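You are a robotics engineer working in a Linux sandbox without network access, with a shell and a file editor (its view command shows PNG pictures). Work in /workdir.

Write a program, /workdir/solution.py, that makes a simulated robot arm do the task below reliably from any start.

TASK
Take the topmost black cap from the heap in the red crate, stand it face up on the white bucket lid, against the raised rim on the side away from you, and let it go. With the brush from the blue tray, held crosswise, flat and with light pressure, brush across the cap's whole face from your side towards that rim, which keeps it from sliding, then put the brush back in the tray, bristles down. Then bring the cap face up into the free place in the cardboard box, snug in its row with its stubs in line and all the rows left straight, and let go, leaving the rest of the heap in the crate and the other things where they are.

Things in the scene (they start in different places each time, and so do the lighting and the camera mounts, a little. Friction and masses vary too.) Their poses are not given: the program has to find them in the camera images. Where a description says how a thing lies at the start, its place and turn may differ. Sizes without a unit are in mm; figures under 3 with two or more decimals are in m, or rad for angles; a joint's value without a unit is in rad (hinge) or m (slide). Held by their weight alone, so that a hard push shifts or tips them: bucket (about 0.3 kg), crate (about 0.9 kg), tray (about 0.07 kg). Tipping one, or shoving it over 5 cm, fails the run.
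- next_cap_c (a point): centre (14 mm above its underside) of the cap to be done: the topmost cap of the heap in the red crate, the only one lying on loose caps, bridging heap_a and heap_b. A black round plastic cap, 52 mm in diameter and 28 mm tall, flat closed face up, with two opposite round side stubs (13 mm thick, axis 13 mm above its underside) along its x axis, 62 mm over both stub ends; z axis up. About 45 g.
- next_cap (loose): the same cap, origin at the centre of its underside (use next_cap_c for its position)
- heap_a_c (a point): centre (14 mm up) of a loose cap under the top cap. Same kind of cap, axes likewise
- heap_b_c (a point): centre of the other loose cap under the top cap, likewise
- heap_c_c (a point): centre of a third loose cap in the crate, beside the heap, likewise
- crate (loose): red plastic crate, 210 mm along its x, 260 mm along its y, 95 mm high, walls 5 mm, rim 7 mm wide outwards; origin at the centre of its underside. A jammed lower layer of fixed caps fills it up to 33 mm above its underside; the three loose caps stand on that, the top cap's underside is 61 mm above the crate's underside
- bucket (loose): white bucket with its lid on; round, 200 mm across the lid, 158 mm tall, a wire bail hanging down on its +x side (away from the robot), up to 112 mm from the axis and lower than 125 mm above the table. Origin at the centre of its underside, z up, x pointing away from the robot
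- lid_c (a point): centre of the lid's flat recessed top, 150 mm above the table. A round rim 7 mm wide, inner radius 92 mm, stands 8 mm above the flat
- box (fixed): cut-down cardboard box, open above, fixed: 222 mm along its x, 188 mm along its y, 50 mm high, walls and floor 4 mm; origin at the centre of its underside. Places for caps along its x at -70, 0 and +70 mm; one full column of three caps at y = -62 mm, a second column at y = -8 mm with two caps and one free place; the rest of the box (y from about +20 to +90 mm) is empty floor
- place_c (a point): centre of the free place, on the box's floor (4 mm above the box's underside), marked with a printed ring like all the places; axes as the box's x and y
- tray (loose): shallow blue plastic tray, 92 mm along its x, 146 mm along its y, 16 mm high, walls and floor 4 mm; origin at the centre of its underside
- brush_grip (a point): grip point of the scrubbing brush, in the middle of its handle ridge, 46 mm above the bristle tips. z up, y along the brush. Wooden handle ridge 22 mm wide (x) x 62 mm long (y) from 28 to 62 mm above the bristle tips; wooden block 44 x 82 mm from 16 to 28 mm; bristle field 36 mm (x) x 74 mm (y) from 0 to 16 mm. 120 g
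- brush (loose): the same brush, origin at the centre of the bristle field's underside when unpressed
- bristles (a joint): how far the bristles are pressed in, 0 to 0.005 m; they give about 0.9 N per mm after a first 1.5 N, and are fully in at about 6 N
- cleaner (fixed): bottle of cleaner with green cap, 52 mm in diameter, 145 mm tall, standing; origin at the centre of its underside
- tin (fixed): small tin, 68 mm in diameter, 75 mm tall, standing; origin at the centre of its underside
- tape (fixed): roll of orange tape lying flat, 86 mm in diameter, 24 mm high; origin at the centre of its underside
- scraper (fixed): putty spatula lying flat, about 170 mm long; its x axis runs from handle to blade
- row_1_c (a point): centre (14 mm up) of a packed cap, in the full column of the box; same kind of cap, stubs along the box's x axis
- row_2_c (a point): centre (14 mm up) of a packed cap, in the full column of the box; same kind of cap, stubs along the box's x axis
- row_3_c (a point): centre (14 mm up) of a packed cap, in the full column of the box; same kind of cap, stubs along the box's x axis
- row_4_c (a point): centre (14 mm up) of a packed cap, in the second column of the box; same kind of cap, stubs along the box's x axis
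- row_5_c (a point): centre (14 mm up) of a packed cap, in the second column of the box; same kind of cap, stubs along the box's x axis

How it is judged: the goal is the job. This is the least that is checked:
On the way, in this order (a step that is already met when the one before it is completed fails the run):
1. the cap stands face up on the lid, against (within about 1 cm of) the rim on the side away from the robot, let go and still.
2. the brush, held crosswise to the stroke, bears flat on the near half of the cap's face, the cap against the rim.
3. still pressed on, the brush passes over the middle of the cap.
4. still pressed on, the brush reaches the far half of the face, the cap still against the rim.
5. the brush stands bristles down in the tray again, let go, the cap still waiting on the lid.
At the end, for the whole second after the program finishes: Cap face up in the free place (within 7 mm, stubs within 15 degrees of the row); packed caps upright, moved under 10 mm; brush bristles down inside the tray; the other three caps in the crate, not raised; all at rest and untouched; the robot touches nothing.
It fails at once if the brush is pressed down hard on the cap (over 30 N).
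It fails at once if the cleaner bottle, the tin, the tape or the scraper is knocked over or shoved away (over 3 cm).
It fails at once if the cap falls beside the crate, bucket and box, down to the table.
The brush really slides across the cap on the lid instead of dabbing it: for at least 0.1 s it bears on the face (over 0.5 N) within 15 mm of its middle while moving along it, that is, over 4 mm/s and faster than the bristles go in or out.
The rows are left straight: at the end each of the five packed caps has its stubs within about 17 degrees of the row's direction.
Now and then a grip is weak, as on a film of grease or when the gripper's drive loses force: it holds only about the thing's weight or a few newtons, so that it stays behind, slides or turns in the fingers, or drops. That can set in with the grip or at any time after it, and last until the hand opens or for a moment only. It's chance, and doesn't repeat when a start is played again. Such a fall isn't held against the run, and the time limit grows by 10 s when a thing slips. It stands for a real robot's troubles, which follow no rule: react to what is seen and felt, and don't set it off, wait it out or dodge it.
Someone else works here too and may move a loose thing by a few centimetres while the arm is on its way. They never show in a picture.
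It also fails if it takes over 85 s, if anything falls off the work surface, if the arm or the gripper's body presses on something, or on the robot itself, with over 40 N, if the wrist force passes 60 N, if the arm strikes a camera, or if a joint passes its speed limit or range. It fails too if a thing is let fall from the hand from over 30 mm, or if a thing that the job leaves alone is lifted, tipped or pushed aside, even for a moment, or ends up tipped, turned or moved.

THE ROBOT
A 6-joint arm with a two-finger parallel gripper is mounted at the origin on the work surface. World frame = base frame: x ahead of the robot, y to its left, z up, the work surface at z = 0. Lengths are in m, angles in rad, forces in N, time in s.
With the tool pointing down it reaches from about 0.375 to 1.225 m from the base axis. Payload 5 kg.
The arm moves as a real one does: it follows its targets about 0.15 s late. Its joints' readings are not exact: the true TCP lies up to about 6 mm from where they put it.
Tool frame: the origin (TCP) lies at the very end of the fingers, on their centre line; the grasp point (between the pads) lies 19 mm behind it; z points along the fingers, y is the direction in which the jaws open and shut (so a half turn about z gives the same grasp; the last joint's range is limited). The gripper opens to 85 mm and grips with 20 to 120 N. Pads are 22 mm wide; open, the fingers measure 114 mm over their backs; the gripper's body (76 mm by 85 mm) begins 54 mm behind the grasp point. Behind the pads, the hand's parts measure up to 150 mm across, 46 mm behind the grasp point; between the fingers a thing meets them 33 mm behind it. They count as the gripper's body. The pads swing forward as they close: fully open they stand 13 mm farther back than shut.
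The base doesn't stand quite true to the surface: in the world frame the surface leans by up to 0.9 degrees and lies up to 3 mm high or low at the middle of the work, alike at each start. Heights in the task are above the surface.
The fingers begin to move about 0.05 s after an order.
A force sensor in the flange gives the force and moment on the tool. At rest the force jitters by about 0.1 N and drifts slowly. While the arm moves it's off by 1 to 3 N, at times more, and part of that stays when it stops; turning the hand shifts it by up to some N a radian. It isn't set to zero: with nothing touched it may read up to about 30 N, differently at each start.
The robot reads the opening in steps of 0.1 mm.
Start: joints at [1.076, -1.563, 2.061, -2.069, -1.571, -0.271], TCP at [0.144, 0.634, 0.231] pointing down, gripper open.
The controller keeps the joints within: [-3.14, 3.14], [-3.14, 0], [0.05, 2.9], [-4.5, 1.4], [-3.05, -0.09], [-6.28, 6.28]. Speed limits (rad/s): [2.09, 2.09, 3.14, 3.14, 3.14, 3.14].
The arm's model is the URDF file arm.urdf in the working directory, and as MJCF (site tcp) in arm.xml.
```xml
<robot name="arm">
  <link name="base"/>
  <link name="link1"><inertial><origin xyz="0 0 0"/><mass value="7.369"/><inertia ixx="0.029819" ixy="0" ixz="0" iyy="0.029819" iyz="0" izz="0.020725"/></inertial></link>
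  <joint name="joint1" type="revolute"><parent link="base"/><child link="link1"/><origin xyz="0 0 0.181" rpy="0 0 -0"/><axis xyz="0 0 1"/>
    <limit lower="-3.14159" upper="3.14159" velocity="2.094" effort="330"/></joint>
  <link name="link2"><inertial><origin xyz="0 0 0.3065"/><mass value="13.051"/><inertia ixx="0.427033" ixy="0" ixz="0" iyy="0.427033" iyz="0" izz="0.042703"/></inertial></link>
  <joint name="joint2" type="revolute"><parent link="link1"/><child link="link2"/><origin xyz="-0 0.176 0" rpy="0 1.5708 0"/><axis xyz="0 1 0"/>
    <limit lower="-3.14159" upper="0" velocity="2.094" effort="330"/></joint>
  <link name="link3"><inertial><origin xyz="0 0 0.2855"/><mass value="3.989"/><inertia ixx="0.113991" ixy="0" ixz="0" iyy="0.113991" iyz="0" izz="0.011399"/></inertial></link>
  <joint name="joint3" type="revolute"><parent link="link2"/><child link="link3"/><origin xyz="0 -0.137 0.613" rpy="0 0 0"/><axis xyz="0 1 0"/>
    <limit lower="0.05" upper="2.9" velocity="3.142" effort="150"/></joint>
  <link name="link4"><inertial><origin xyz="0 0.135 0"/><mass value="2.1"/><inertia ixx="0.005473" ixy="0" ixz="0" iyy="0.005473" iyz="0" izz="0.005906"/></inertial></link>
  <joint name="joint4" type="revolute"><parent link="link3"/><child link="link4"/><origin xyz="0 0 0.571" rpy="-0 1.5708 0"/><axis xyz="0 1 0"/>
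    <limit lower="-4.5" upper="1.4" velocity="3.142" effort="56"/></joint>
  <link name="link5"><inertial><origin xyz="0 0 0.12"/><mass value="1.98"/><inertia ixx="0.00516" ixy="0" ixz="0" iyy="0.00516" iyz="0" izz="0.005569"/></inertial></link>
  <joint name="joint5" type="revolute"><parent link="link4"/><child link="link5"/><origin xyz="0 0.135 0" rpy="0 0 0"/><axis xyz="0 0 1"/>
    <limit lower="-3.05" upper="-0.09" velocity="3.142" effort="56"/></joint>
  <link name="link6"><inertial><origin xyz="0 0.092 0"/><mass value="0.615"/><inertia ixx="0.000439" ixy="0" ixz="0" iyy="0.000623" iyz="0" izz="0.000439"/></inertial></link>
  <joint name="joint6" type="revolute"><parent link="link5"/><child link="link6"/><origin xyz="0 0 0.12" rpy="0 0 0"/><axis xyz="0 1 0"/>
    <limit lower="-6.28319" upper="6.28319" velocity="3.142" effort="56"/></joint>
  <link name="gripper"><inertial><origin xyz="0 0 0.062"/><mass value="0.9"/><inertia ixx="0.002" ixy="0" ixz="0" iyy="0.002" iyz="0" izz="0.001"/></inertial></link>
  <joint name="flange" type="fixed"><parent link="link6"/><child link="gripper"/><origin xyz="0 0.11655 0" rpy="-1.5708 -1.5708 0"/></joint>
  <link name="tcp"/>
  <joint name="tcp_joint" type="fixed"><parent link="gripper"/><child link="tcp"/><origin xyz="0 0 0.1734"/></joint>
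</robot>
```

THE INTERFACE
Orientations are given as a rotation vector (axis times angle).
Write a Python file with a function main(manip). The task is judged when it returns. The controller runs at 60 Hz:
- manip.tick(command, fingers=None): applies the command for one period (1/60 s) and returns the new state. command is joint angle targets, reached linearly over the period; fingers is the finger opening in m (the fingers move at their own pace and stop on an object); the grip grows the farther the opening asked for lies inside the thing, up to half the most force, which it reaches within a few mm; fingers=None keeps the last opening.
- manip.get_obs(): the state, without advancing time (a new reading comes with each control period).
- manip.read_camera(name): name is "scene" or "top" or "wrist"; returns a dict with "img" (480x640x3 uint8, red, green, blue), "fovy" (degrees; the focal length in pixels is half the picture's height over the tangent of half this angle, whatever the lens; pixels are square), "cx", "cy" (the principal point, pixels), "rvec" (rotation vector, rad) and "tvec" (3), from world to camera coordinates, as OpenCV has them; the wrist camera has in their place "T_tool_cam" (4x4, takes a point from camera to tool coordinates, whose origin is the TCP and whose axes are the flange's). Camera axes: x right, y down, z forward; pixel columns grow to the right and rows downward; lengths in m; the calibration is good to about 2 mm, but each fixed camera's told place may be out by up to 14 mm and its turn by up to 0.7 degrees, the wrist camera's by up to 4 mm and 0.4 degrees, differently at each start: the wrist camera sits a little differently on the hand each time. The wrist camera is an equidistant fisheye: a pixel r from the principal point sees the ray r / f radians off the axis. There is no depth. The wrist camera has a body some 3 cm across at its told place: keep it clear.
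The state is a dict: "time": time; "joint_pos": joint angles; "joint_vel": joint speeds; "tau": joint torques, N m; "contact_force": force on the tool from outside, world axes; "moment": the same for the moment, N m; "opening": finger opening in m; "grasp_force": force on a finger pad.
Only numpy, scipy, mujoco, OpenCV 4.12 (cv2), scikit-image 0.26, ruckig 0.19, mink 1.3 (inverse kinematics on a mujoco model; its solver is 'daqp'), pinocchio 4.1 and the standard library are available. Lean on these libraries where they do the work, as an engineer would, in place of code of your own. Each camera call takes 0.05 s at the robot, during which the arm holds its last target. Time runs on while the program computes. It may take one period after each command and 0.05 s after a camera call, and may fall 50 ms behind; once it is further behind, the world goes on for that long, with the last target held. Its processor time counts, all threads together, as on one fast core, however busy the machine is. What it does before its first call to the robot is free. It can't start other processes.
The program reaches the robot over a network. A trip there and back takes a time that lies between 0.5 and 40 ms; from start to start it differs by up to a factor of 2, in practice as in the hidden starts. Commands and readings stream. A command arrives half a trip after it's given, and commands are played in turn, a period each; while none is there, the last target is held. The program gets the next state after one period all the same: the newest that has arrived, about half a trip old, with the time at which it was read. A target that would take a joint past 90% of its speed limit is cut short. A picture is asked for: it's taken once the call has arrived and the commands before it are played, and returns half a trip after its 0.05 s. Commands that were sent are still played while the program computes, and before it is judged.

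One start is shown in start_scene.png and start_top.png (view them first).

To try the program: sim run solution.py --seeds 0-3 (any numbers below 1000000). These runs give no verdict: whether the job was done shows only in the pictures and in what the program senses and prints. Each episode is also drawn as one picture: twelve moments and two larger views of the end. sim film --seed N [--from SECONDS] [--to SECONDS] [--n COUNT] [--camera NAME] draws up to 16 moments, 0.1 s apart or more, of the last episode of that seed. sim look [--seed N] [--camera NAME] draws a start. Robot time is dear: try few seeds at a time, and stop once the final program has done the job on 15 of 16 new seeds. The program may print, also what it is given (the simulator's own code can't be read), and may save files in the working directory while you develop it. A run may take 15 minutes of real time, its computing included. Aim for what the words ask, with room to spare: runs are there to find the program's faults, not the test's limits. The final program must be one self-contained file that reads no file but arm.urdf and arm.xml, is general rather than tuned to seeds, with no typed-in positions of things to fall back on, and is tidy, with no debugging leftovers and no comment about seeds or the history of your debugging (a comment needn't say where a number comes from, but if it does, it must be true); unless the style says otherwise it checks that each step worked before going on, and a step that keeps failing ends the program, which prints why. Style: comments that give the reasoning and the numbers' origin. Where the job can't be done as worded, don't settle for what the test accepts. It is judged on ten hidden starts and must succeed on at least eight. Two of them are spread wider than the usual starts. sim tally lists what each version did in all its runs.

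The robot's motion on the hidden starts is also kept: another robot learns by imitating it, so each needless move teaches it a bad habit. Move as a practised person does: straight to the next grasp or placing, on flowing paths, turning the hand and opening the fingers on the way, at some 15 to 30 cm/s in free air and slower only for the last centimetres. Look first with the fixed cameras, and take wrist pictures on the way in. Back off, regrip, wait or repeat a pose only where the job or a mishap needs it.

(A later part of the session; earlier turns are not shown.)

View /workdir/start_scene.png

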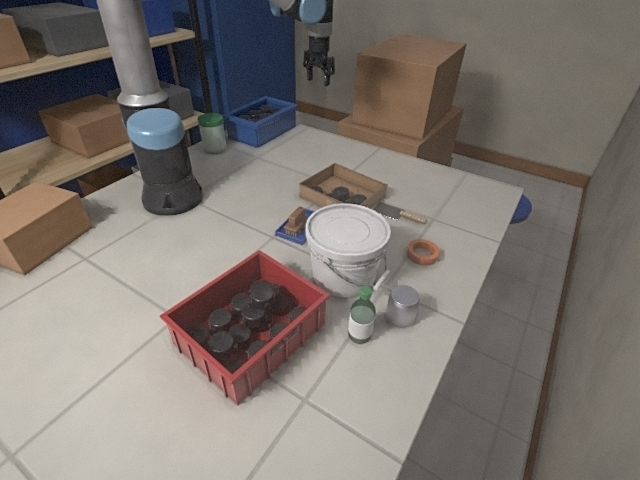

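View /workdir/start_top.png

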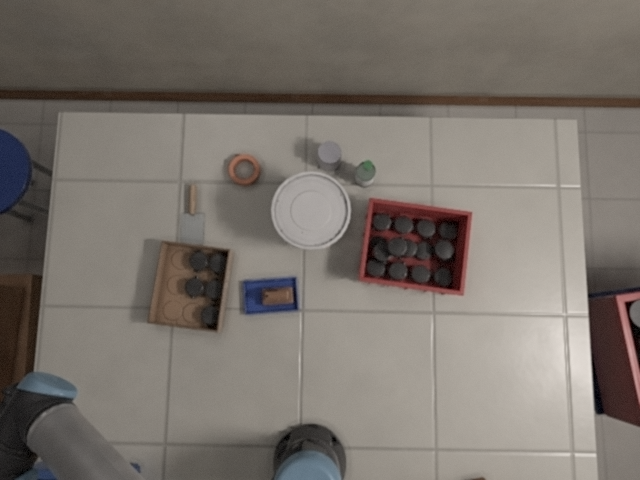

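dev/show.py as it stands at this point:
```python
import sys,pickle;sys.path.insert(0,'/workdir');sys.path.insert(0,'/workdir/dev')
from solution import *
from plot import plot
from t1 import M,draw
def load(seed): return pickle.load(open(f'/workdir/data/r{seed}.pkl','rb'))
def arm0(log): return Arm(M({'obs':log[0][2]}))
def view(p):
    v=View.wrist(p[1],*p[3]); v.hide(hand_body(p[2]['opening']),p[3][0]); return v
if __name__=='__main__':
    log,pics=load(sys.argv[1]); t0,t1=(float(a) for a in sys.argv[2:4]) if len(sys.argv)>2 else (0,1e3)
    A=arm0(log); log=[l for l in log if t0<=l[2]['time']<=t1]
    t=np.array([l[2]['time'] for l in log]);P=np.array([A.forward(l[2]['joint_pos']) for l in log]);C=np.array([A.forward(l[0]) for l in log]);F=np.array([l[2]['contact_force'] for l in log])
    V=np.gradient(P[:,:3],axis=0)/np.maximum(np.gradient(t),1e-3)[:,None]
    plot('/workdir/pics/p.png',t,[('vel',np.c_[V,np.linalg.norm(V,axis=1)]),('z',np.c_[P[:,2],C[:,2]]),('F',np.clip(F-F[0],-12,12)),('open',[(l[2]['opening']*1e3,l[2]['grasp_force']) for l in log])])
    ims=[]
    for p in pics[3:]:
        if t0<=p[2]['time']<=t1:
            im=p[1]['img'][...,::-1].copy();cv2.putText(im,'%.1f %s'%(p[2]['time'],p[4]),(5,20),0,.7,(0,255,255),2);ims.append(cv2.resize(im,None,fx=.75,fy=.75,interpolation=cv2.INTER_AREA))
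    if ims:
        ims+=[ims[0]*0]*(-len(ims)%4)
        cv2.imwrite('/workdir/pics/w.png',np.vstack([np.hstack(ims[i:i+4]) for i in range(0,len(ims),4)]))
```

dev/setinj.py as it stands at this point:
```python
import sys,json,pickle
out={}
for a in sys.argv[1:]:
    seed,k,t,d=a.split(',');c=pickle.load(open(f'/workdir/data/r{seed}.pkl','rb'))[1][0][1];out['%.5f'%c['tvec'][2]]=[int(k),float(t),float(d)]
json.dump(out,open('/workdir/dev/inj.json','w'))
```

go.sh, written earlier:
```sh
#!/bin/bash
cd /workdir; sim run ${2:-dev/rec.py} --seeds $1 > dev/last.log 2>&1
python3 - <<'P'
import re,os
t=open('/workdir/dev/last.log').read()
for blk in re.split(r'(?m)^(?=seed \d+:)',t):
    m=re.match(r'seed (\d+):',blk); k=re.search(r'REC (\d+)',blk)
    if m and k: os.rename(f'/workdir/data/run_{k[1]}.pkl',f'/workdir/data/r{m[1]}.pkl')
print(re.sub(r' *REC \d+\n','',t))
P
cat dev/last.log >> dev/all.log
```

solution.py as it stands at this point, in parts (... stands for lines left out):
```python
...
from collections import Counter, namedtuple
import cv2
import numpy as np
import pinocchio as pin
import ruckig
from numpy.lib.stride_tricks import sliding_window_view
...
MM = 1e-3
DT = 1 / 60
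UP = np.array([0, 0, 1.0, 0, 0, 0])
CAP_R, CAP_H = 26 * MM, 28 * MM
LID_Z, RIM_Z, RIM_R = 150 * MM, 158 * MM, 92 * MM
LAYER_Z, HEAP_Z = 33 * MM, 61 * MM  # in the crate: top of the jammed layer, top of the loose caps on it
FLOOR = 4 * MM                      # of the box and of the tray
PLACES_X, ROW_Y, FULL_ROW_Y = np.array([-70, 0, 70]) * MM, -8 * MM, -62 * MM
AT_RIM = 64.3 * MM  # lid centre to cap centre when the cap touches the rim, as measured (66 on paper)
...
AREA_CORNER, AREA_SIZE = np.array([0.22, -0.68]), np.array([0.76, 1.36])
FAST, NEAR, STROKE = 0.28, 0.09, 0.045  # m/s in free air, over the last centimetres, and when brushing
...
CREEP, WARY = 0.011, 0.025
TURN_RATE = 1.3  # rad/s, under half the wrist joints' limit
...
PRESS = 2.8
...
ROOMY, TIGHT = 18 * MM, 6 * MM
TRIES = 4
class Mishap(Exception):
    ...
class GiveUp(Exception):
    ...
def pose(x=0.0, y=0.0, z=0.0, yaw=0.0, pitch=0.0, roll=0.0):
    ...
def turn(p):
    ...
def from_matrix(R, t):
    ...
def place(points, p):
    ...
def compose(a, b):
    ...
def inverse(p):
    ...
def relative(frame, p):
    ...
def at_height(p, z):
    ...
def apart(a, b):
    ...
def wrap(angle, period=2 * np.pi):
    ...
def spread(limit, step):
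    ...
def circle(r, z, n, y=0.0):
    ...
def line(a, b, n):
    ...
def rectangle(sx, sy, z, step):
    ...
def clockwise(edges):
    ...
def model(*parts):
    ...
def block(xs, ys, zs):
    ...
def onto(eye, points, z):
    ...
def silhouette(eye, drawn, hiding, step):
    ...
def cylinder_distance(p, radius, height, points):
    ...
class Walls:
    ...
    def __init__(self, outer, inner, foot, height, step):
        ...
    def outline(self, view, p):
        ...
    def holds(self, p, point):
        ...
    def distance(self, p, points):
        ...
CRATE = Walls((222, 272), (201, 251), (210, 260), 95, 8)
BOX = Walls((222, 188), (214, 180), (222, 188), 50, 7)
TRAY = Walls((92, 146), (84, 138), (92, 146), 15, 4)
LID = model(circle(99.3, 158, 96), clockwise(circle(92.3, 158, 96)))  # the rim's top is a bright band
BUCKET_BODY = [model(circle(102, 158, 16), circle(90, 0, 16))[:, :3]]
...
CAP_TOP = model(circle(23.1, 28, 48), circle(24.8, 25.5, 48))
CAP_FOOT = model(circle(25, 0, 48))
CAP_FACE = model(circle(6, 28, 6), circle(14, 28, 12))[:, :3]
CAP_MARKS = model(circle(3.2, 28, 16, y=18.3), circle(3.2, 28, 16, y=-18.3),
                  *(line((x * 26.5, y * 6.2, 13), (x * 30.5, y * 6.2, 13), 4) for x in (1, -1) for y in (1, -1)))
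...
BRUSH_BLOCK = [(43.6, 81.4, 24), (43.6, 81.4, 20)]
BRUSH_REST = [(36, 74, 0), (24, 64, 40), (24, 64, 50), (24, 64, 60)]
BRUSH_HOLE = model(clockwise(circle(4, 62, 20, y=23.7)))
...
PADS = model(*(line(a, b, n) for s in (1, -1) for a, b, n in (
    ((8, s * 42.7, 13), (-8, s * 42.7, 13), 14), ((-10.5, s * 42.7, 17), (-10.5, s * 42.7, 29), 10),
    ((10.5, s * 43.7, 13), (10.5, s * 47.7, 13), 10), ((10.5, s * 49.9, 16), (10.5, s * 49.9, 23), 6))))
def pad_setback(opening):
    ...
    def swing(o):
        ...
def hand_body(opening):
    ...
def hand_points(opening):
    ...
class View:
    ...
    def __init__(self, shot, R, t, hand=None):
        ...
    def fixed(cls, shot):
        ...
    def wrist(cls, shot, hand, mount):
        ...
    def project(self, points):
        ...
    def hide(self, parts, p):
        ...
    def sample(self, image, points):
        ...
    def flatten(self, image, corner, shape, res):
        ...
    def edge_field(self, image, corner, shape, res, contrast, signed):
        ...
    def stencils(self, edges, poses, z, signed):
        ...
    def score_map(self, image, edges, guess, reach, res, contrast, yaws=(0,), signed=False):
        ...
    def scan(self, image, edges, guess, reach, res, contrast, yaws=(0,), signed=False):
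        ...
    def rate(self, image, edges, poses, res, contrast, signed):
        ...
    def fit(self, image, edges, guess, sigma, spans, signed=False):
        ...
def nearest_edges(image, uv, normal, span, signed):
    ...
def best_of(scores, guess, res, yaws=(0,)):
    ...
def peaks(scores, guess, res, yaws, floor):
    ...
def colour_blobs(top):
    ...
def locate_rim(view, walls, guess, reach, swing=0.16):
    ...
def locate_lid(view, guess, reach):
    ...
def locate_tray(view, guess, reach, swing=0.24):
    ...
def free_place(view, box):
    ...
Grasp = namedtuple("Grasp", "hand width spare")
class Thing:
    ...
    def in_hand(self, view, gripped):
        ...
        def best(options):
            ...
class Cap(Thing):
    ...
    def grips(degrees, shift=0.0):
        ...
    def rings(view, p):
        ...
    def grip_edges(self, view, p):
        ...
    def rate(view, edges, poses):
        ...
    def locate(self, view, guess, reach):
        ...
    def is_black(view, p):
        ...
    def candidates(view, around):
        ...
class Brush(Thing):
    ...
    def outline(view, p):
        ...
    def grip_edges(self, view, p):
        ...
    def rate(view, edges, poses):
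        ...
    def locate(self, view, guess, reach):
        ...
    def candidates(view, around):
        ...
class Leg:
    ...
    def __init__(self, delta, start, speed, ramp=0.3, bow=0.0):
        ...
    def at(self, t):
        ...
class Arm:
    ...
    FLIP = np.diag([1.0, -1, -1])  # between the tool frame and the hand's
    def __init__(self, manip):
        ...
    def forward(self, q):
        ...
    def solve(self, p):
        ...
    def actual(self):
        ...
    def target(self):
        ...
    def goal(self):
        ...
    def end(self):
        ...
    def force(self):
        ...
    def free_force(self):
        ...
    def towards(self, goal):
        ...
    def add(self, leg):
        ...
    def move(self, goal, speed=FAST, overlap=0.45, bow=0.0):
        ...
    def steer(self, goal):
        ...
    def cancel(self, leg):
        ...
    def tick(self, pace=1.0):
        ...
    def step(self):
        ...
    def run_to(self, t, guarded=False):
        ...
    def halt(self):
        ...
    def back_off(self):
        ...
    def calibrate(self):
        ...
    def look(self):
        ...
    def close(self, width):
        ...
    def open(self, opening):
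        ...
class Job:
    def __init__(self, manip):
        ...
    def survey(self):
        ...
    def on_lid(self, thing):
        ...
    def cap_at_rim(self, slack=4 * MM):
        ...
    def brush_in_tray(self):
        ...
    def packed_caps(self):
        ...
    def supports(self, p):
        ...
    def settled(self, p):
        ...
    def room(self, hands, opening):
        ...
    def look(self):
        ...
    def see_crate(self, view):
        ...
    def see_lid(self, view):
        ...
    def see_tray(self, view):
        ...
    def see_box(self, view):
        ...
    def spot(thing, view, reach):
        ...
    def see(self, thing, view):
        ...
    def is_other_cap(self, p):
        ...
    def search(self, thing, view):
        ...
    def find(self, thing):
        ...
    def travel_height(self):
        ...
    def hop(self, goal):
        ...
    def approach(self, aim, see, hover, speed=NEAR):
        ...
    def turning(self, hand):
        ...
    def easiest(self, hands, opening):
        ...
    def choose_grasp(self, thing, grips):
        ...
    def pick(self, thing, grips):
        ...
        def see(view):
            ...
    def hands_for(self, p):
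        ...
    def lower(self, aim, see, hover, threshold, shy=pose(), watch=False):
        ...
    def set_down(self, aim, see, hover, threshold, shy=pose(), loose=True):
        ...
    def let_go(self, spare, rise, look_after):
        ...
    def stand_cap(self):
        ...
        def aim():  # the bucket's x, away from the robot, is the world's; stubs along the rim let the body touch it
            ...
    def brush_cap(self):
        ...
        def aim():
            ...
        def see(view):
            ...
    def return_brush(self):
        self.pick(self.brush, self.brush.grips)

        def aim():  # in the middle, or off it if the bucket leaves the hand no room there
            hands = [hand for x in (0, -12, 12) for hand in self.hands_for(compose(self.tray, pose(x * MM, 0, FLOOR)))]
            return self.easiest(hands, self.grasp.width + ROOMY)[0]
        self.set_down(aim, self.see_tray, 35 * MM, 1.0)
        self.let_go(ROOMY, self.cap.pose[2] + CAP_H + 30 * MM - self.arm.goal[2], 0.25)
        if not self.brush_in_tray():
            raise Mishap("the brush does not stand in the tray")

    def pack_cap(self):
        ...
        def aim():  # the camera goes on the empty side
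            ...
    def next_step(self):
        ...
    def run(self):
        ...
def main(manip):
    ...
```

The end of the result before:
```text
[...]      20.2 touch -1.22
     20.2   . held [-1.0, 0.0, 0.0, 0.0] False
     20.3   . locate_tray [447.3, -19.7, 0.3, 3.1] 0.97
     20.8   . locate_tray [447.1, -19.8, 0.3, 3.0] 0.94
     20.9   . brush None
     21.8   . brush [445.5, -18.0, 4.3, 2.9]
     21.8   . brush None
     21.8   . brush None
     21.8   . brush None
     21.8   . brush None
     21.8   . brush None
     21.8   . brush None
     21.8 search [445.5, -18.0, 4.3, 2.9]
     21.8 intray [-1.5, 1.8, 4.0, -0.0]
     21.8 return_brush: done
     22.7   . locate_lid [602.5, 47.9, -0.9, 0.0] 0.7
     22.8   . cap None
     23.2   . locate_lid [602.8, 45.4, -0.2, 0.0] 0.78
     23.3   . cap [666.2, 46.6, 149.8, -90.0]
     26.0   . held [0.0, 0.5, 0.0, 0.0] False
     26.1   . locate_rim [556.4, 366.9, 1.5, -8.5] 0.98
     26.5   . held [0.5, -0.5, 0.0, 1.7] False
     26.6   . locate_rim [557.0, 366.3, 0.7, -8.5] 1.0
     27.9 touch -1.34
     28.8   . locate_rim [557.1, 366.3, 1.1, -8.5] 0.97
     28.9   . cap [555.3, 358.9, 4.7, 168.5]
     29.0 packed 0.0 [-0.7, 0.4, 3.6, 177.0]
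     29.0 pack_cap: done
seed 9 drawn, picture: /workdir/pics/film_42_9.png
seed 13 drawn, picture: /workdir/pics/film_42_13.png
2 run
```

```bash
cd /workdir && python3 dev/show.py 9 10 25
```

View /workdir/pics/w.png

View /workdir/pics/film_42_9.png

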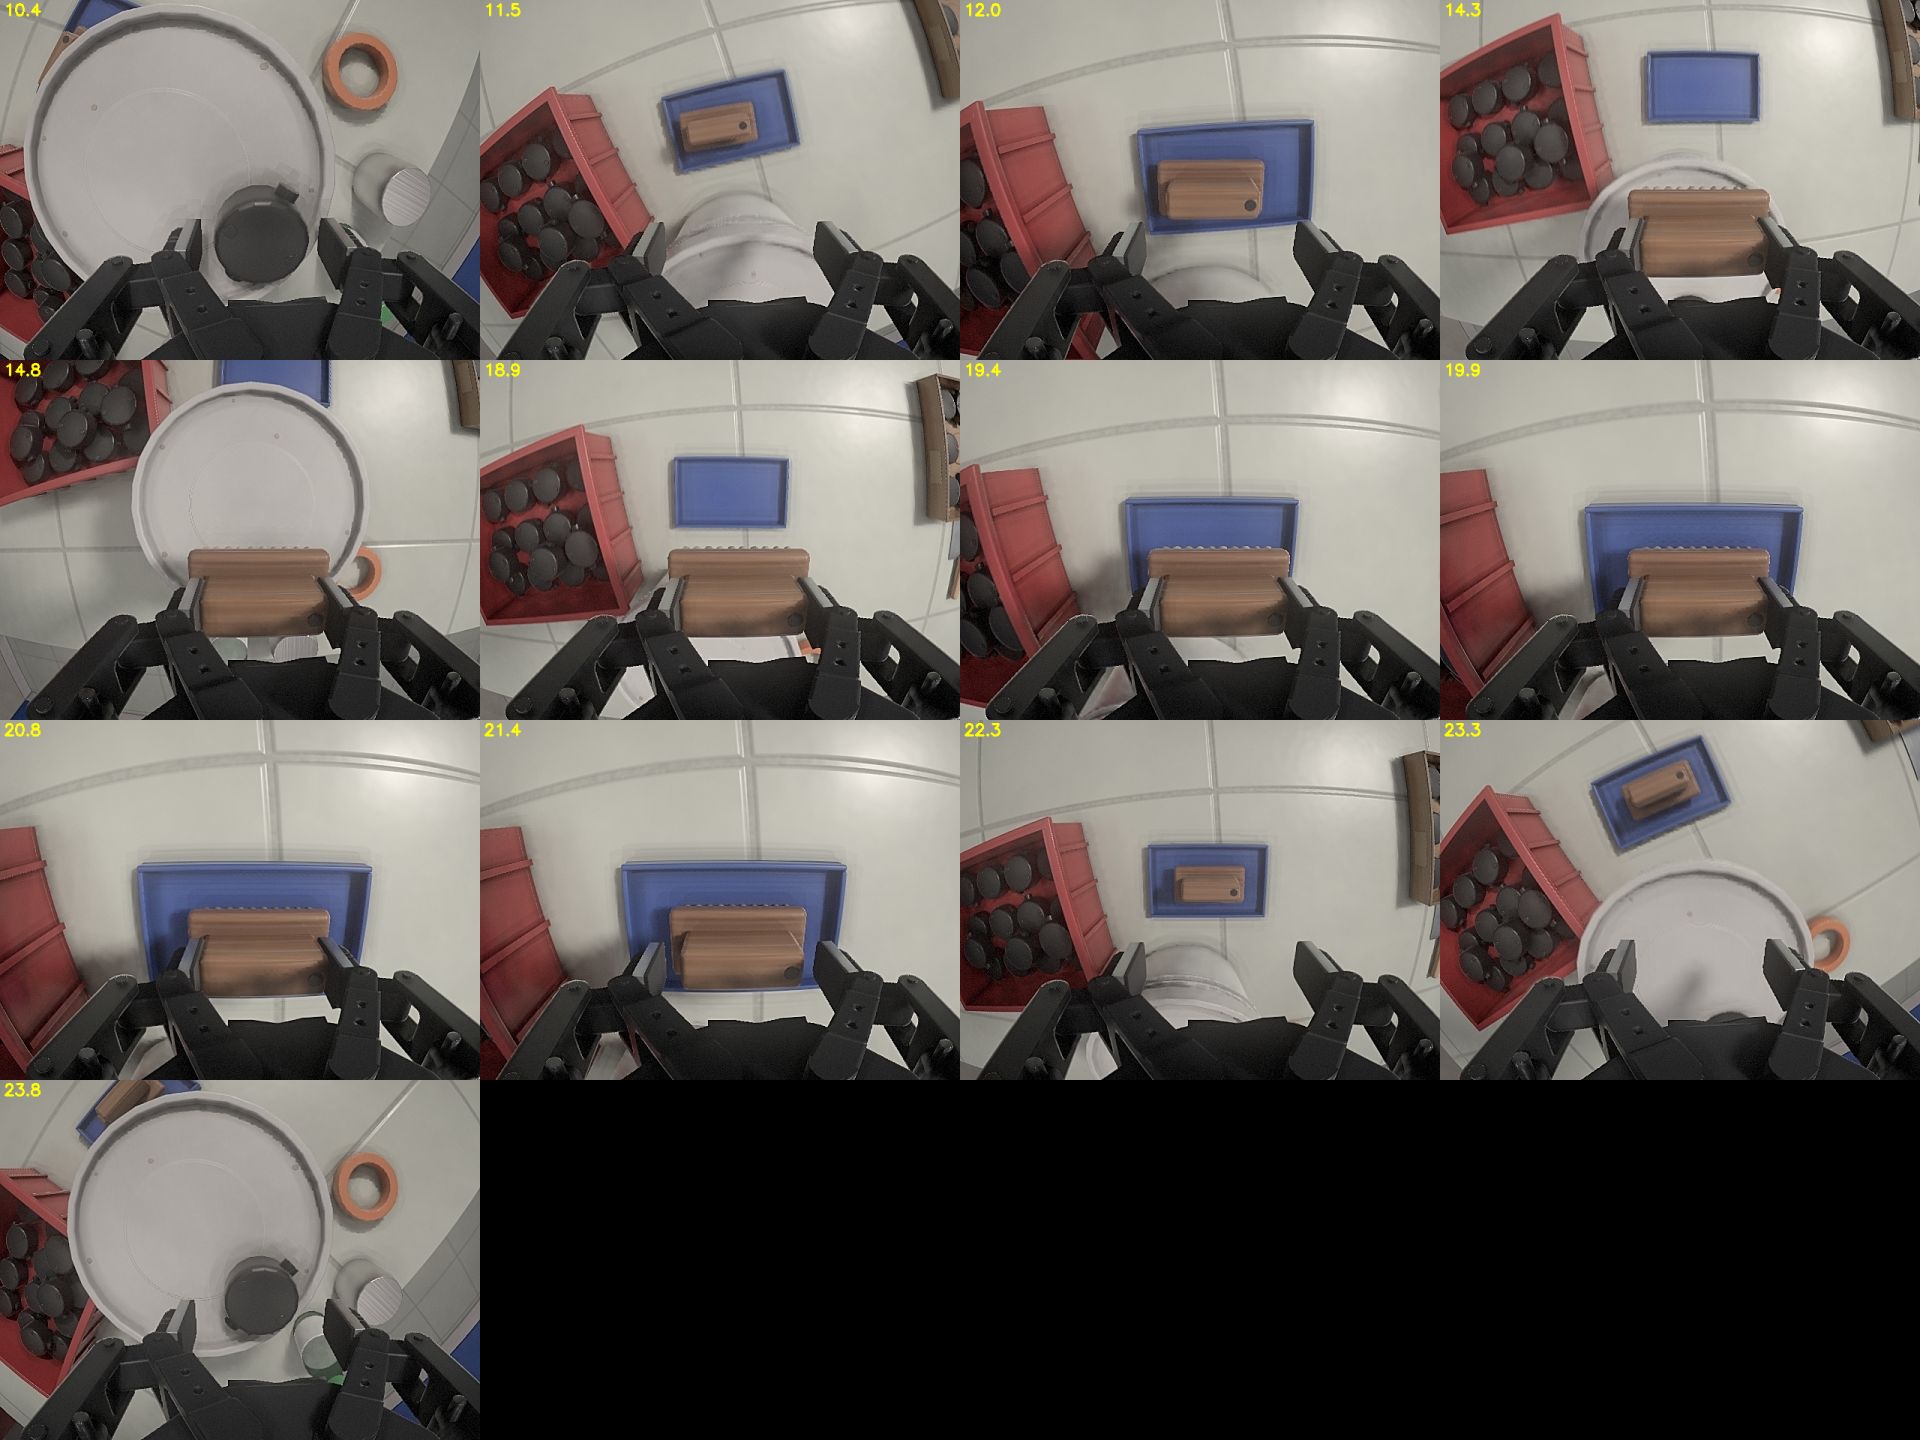

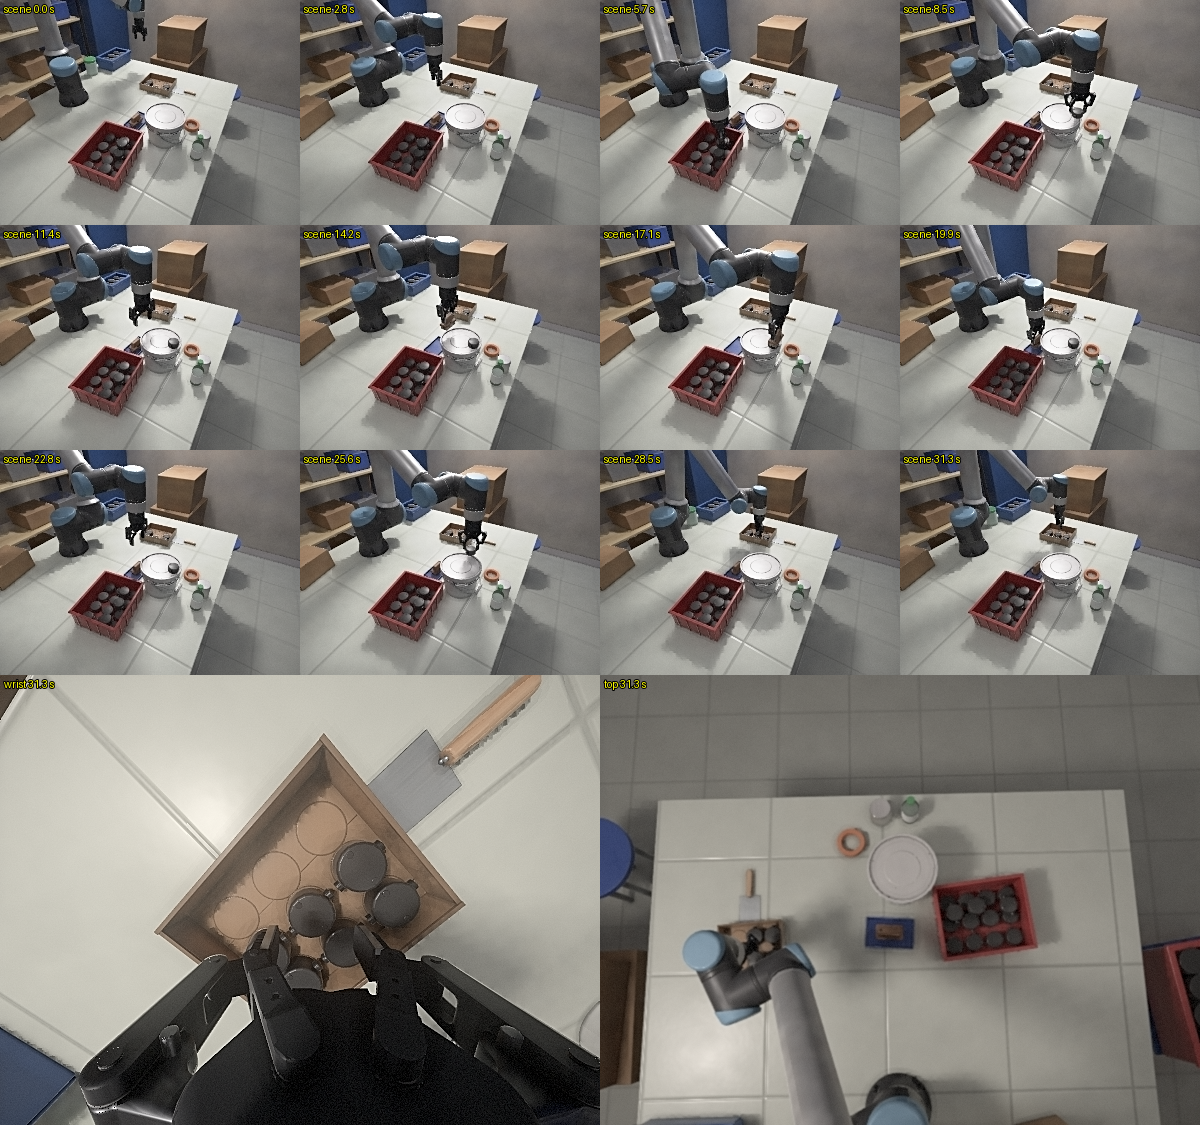

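```bash
cd /workdir && sed -i 's/+ 30 \* MM - self.arm.goal\[2\], 0.25)/+ 30 * MM - self.arm.goal[2], 0.5)/' solution.py && grep -n "let_go(" solution.py && python3 dev/setinj.py 13,3,1.1,0.25 9,2,5.4,0.3 8,3,3.3,0.25 && dev/go.sh 8,9,13 dev/inj.py > dev/o.txt; grep -v -E '  \. |printed' dev/o.txt | cut -c1-200
```

```text
1047:    def let_go(self, spare, rise, look_after):
1065:        self.let_go(12 * MM, 40 * MM, 0.25)
1109:        self.let_go(ROOMY, self.cap.pose[2] + CAP_H + 30 * MM - self.arm.goal[2], 0.5)
1125:        self.let_go(5 * MM, 70 * MM, 0.75)
seed 8: ran (31.32 s, 0.05 s of it while the program computed)
  peaks (forces smoothed over 0.04 s; joint_speed as a share of its limit): {'wrist_N': 35.62, 'joint_speed': 0.46}; upsets: ['bucket was moved 16 mm at 7.5 s']
    INJECT [3, 3.3, 0.25]
      7.7 stand_cap: the goal has moved
      9.8 touch -0.8
     10.4 gap [63.6, 0.4, 150.0, 88.7]
     10.4 stand_cap: done
     16.7 touch -1.43
     18.1 brush_cap: done
     21.7 touch -1.0
     22.6 intray [0.1, 0.0, 4.0, 0.4]
     22.6 return_brush: done
     28.8 touch 0.11
     30.0 packed -0.07 [0.3, 0.2, 2.6, 0.0]
     30.0 pack_cap: done
seed 9: ran (24.57 s, 0.21 s of it while the program computed)
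  peaks (forces smoothed over 0.04 s; joint_speed as a share of its limit): {'wrist_N': 20.95, 'joint_speed': 0.41}; upsets: ['bucket was moved 22 mm at 7.6 s']
    INJECT [2, 5.4, 0.3]
      7.8 stand_cap: the goal has moved
      9.7 touch 1.12
     10.4 gap [65.3, -1.2, 150.0, 88.3]
     10.4 stand_cap: done
     15.7 touch 2.09
     17.1 brush_cap: done
     19.0 return_brush: it slipped out of the fingers
     19.6 search None
     20.9 search [524.1, 15.5, 4.0, -3.0]
     23.2 stopped: the brush lies where the fingers have no room
seed 13: ran (33.93 s, 0.37 s of it while the program computed)
  peaks (forces smoothed over 0.04 s; joint_speed as a share of its limit): {'wrist_N': 12.82, 'joint_speed': 0.54}; upsets: ['bucket was moved 32 mm at 2.9 s']
    INJECT [3, 1.1, 0.25]
      8.6 touch 0.5
      9.2 gap [64.4, -0.4, 150.0, -90.0]
      9.2 stand_cap: done
     15.5 touch -1.62
     16.9 brush_cap: done
     20.2 touch -1.22
     21.8 search [445.6, -17.8, 4.3, 2.9]
     21.8 intray [-0.5, 1.4, 4.0, -0.4]
     21.8 return_brush: done
     25.9 pack_cap: it slipped out of the fingers
     26.9 search [618.6, 342.4, 32.0, 3.0]
     32.2 search [596.6, 193.4, 0.3, 6.0]
     32.2 pack_cap: the goal is not to be seen where it should be
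     32.6 stopped: the cap lies where the fingers have no room
seed 8 drawn, picture: /workdir/pics/film_45_8.png
seed 9 drawn, picture: /workdir/pics/film_45_9.png
seed 13 drawn, picture: /workdir/pics/film_45_13.png
3 run
```

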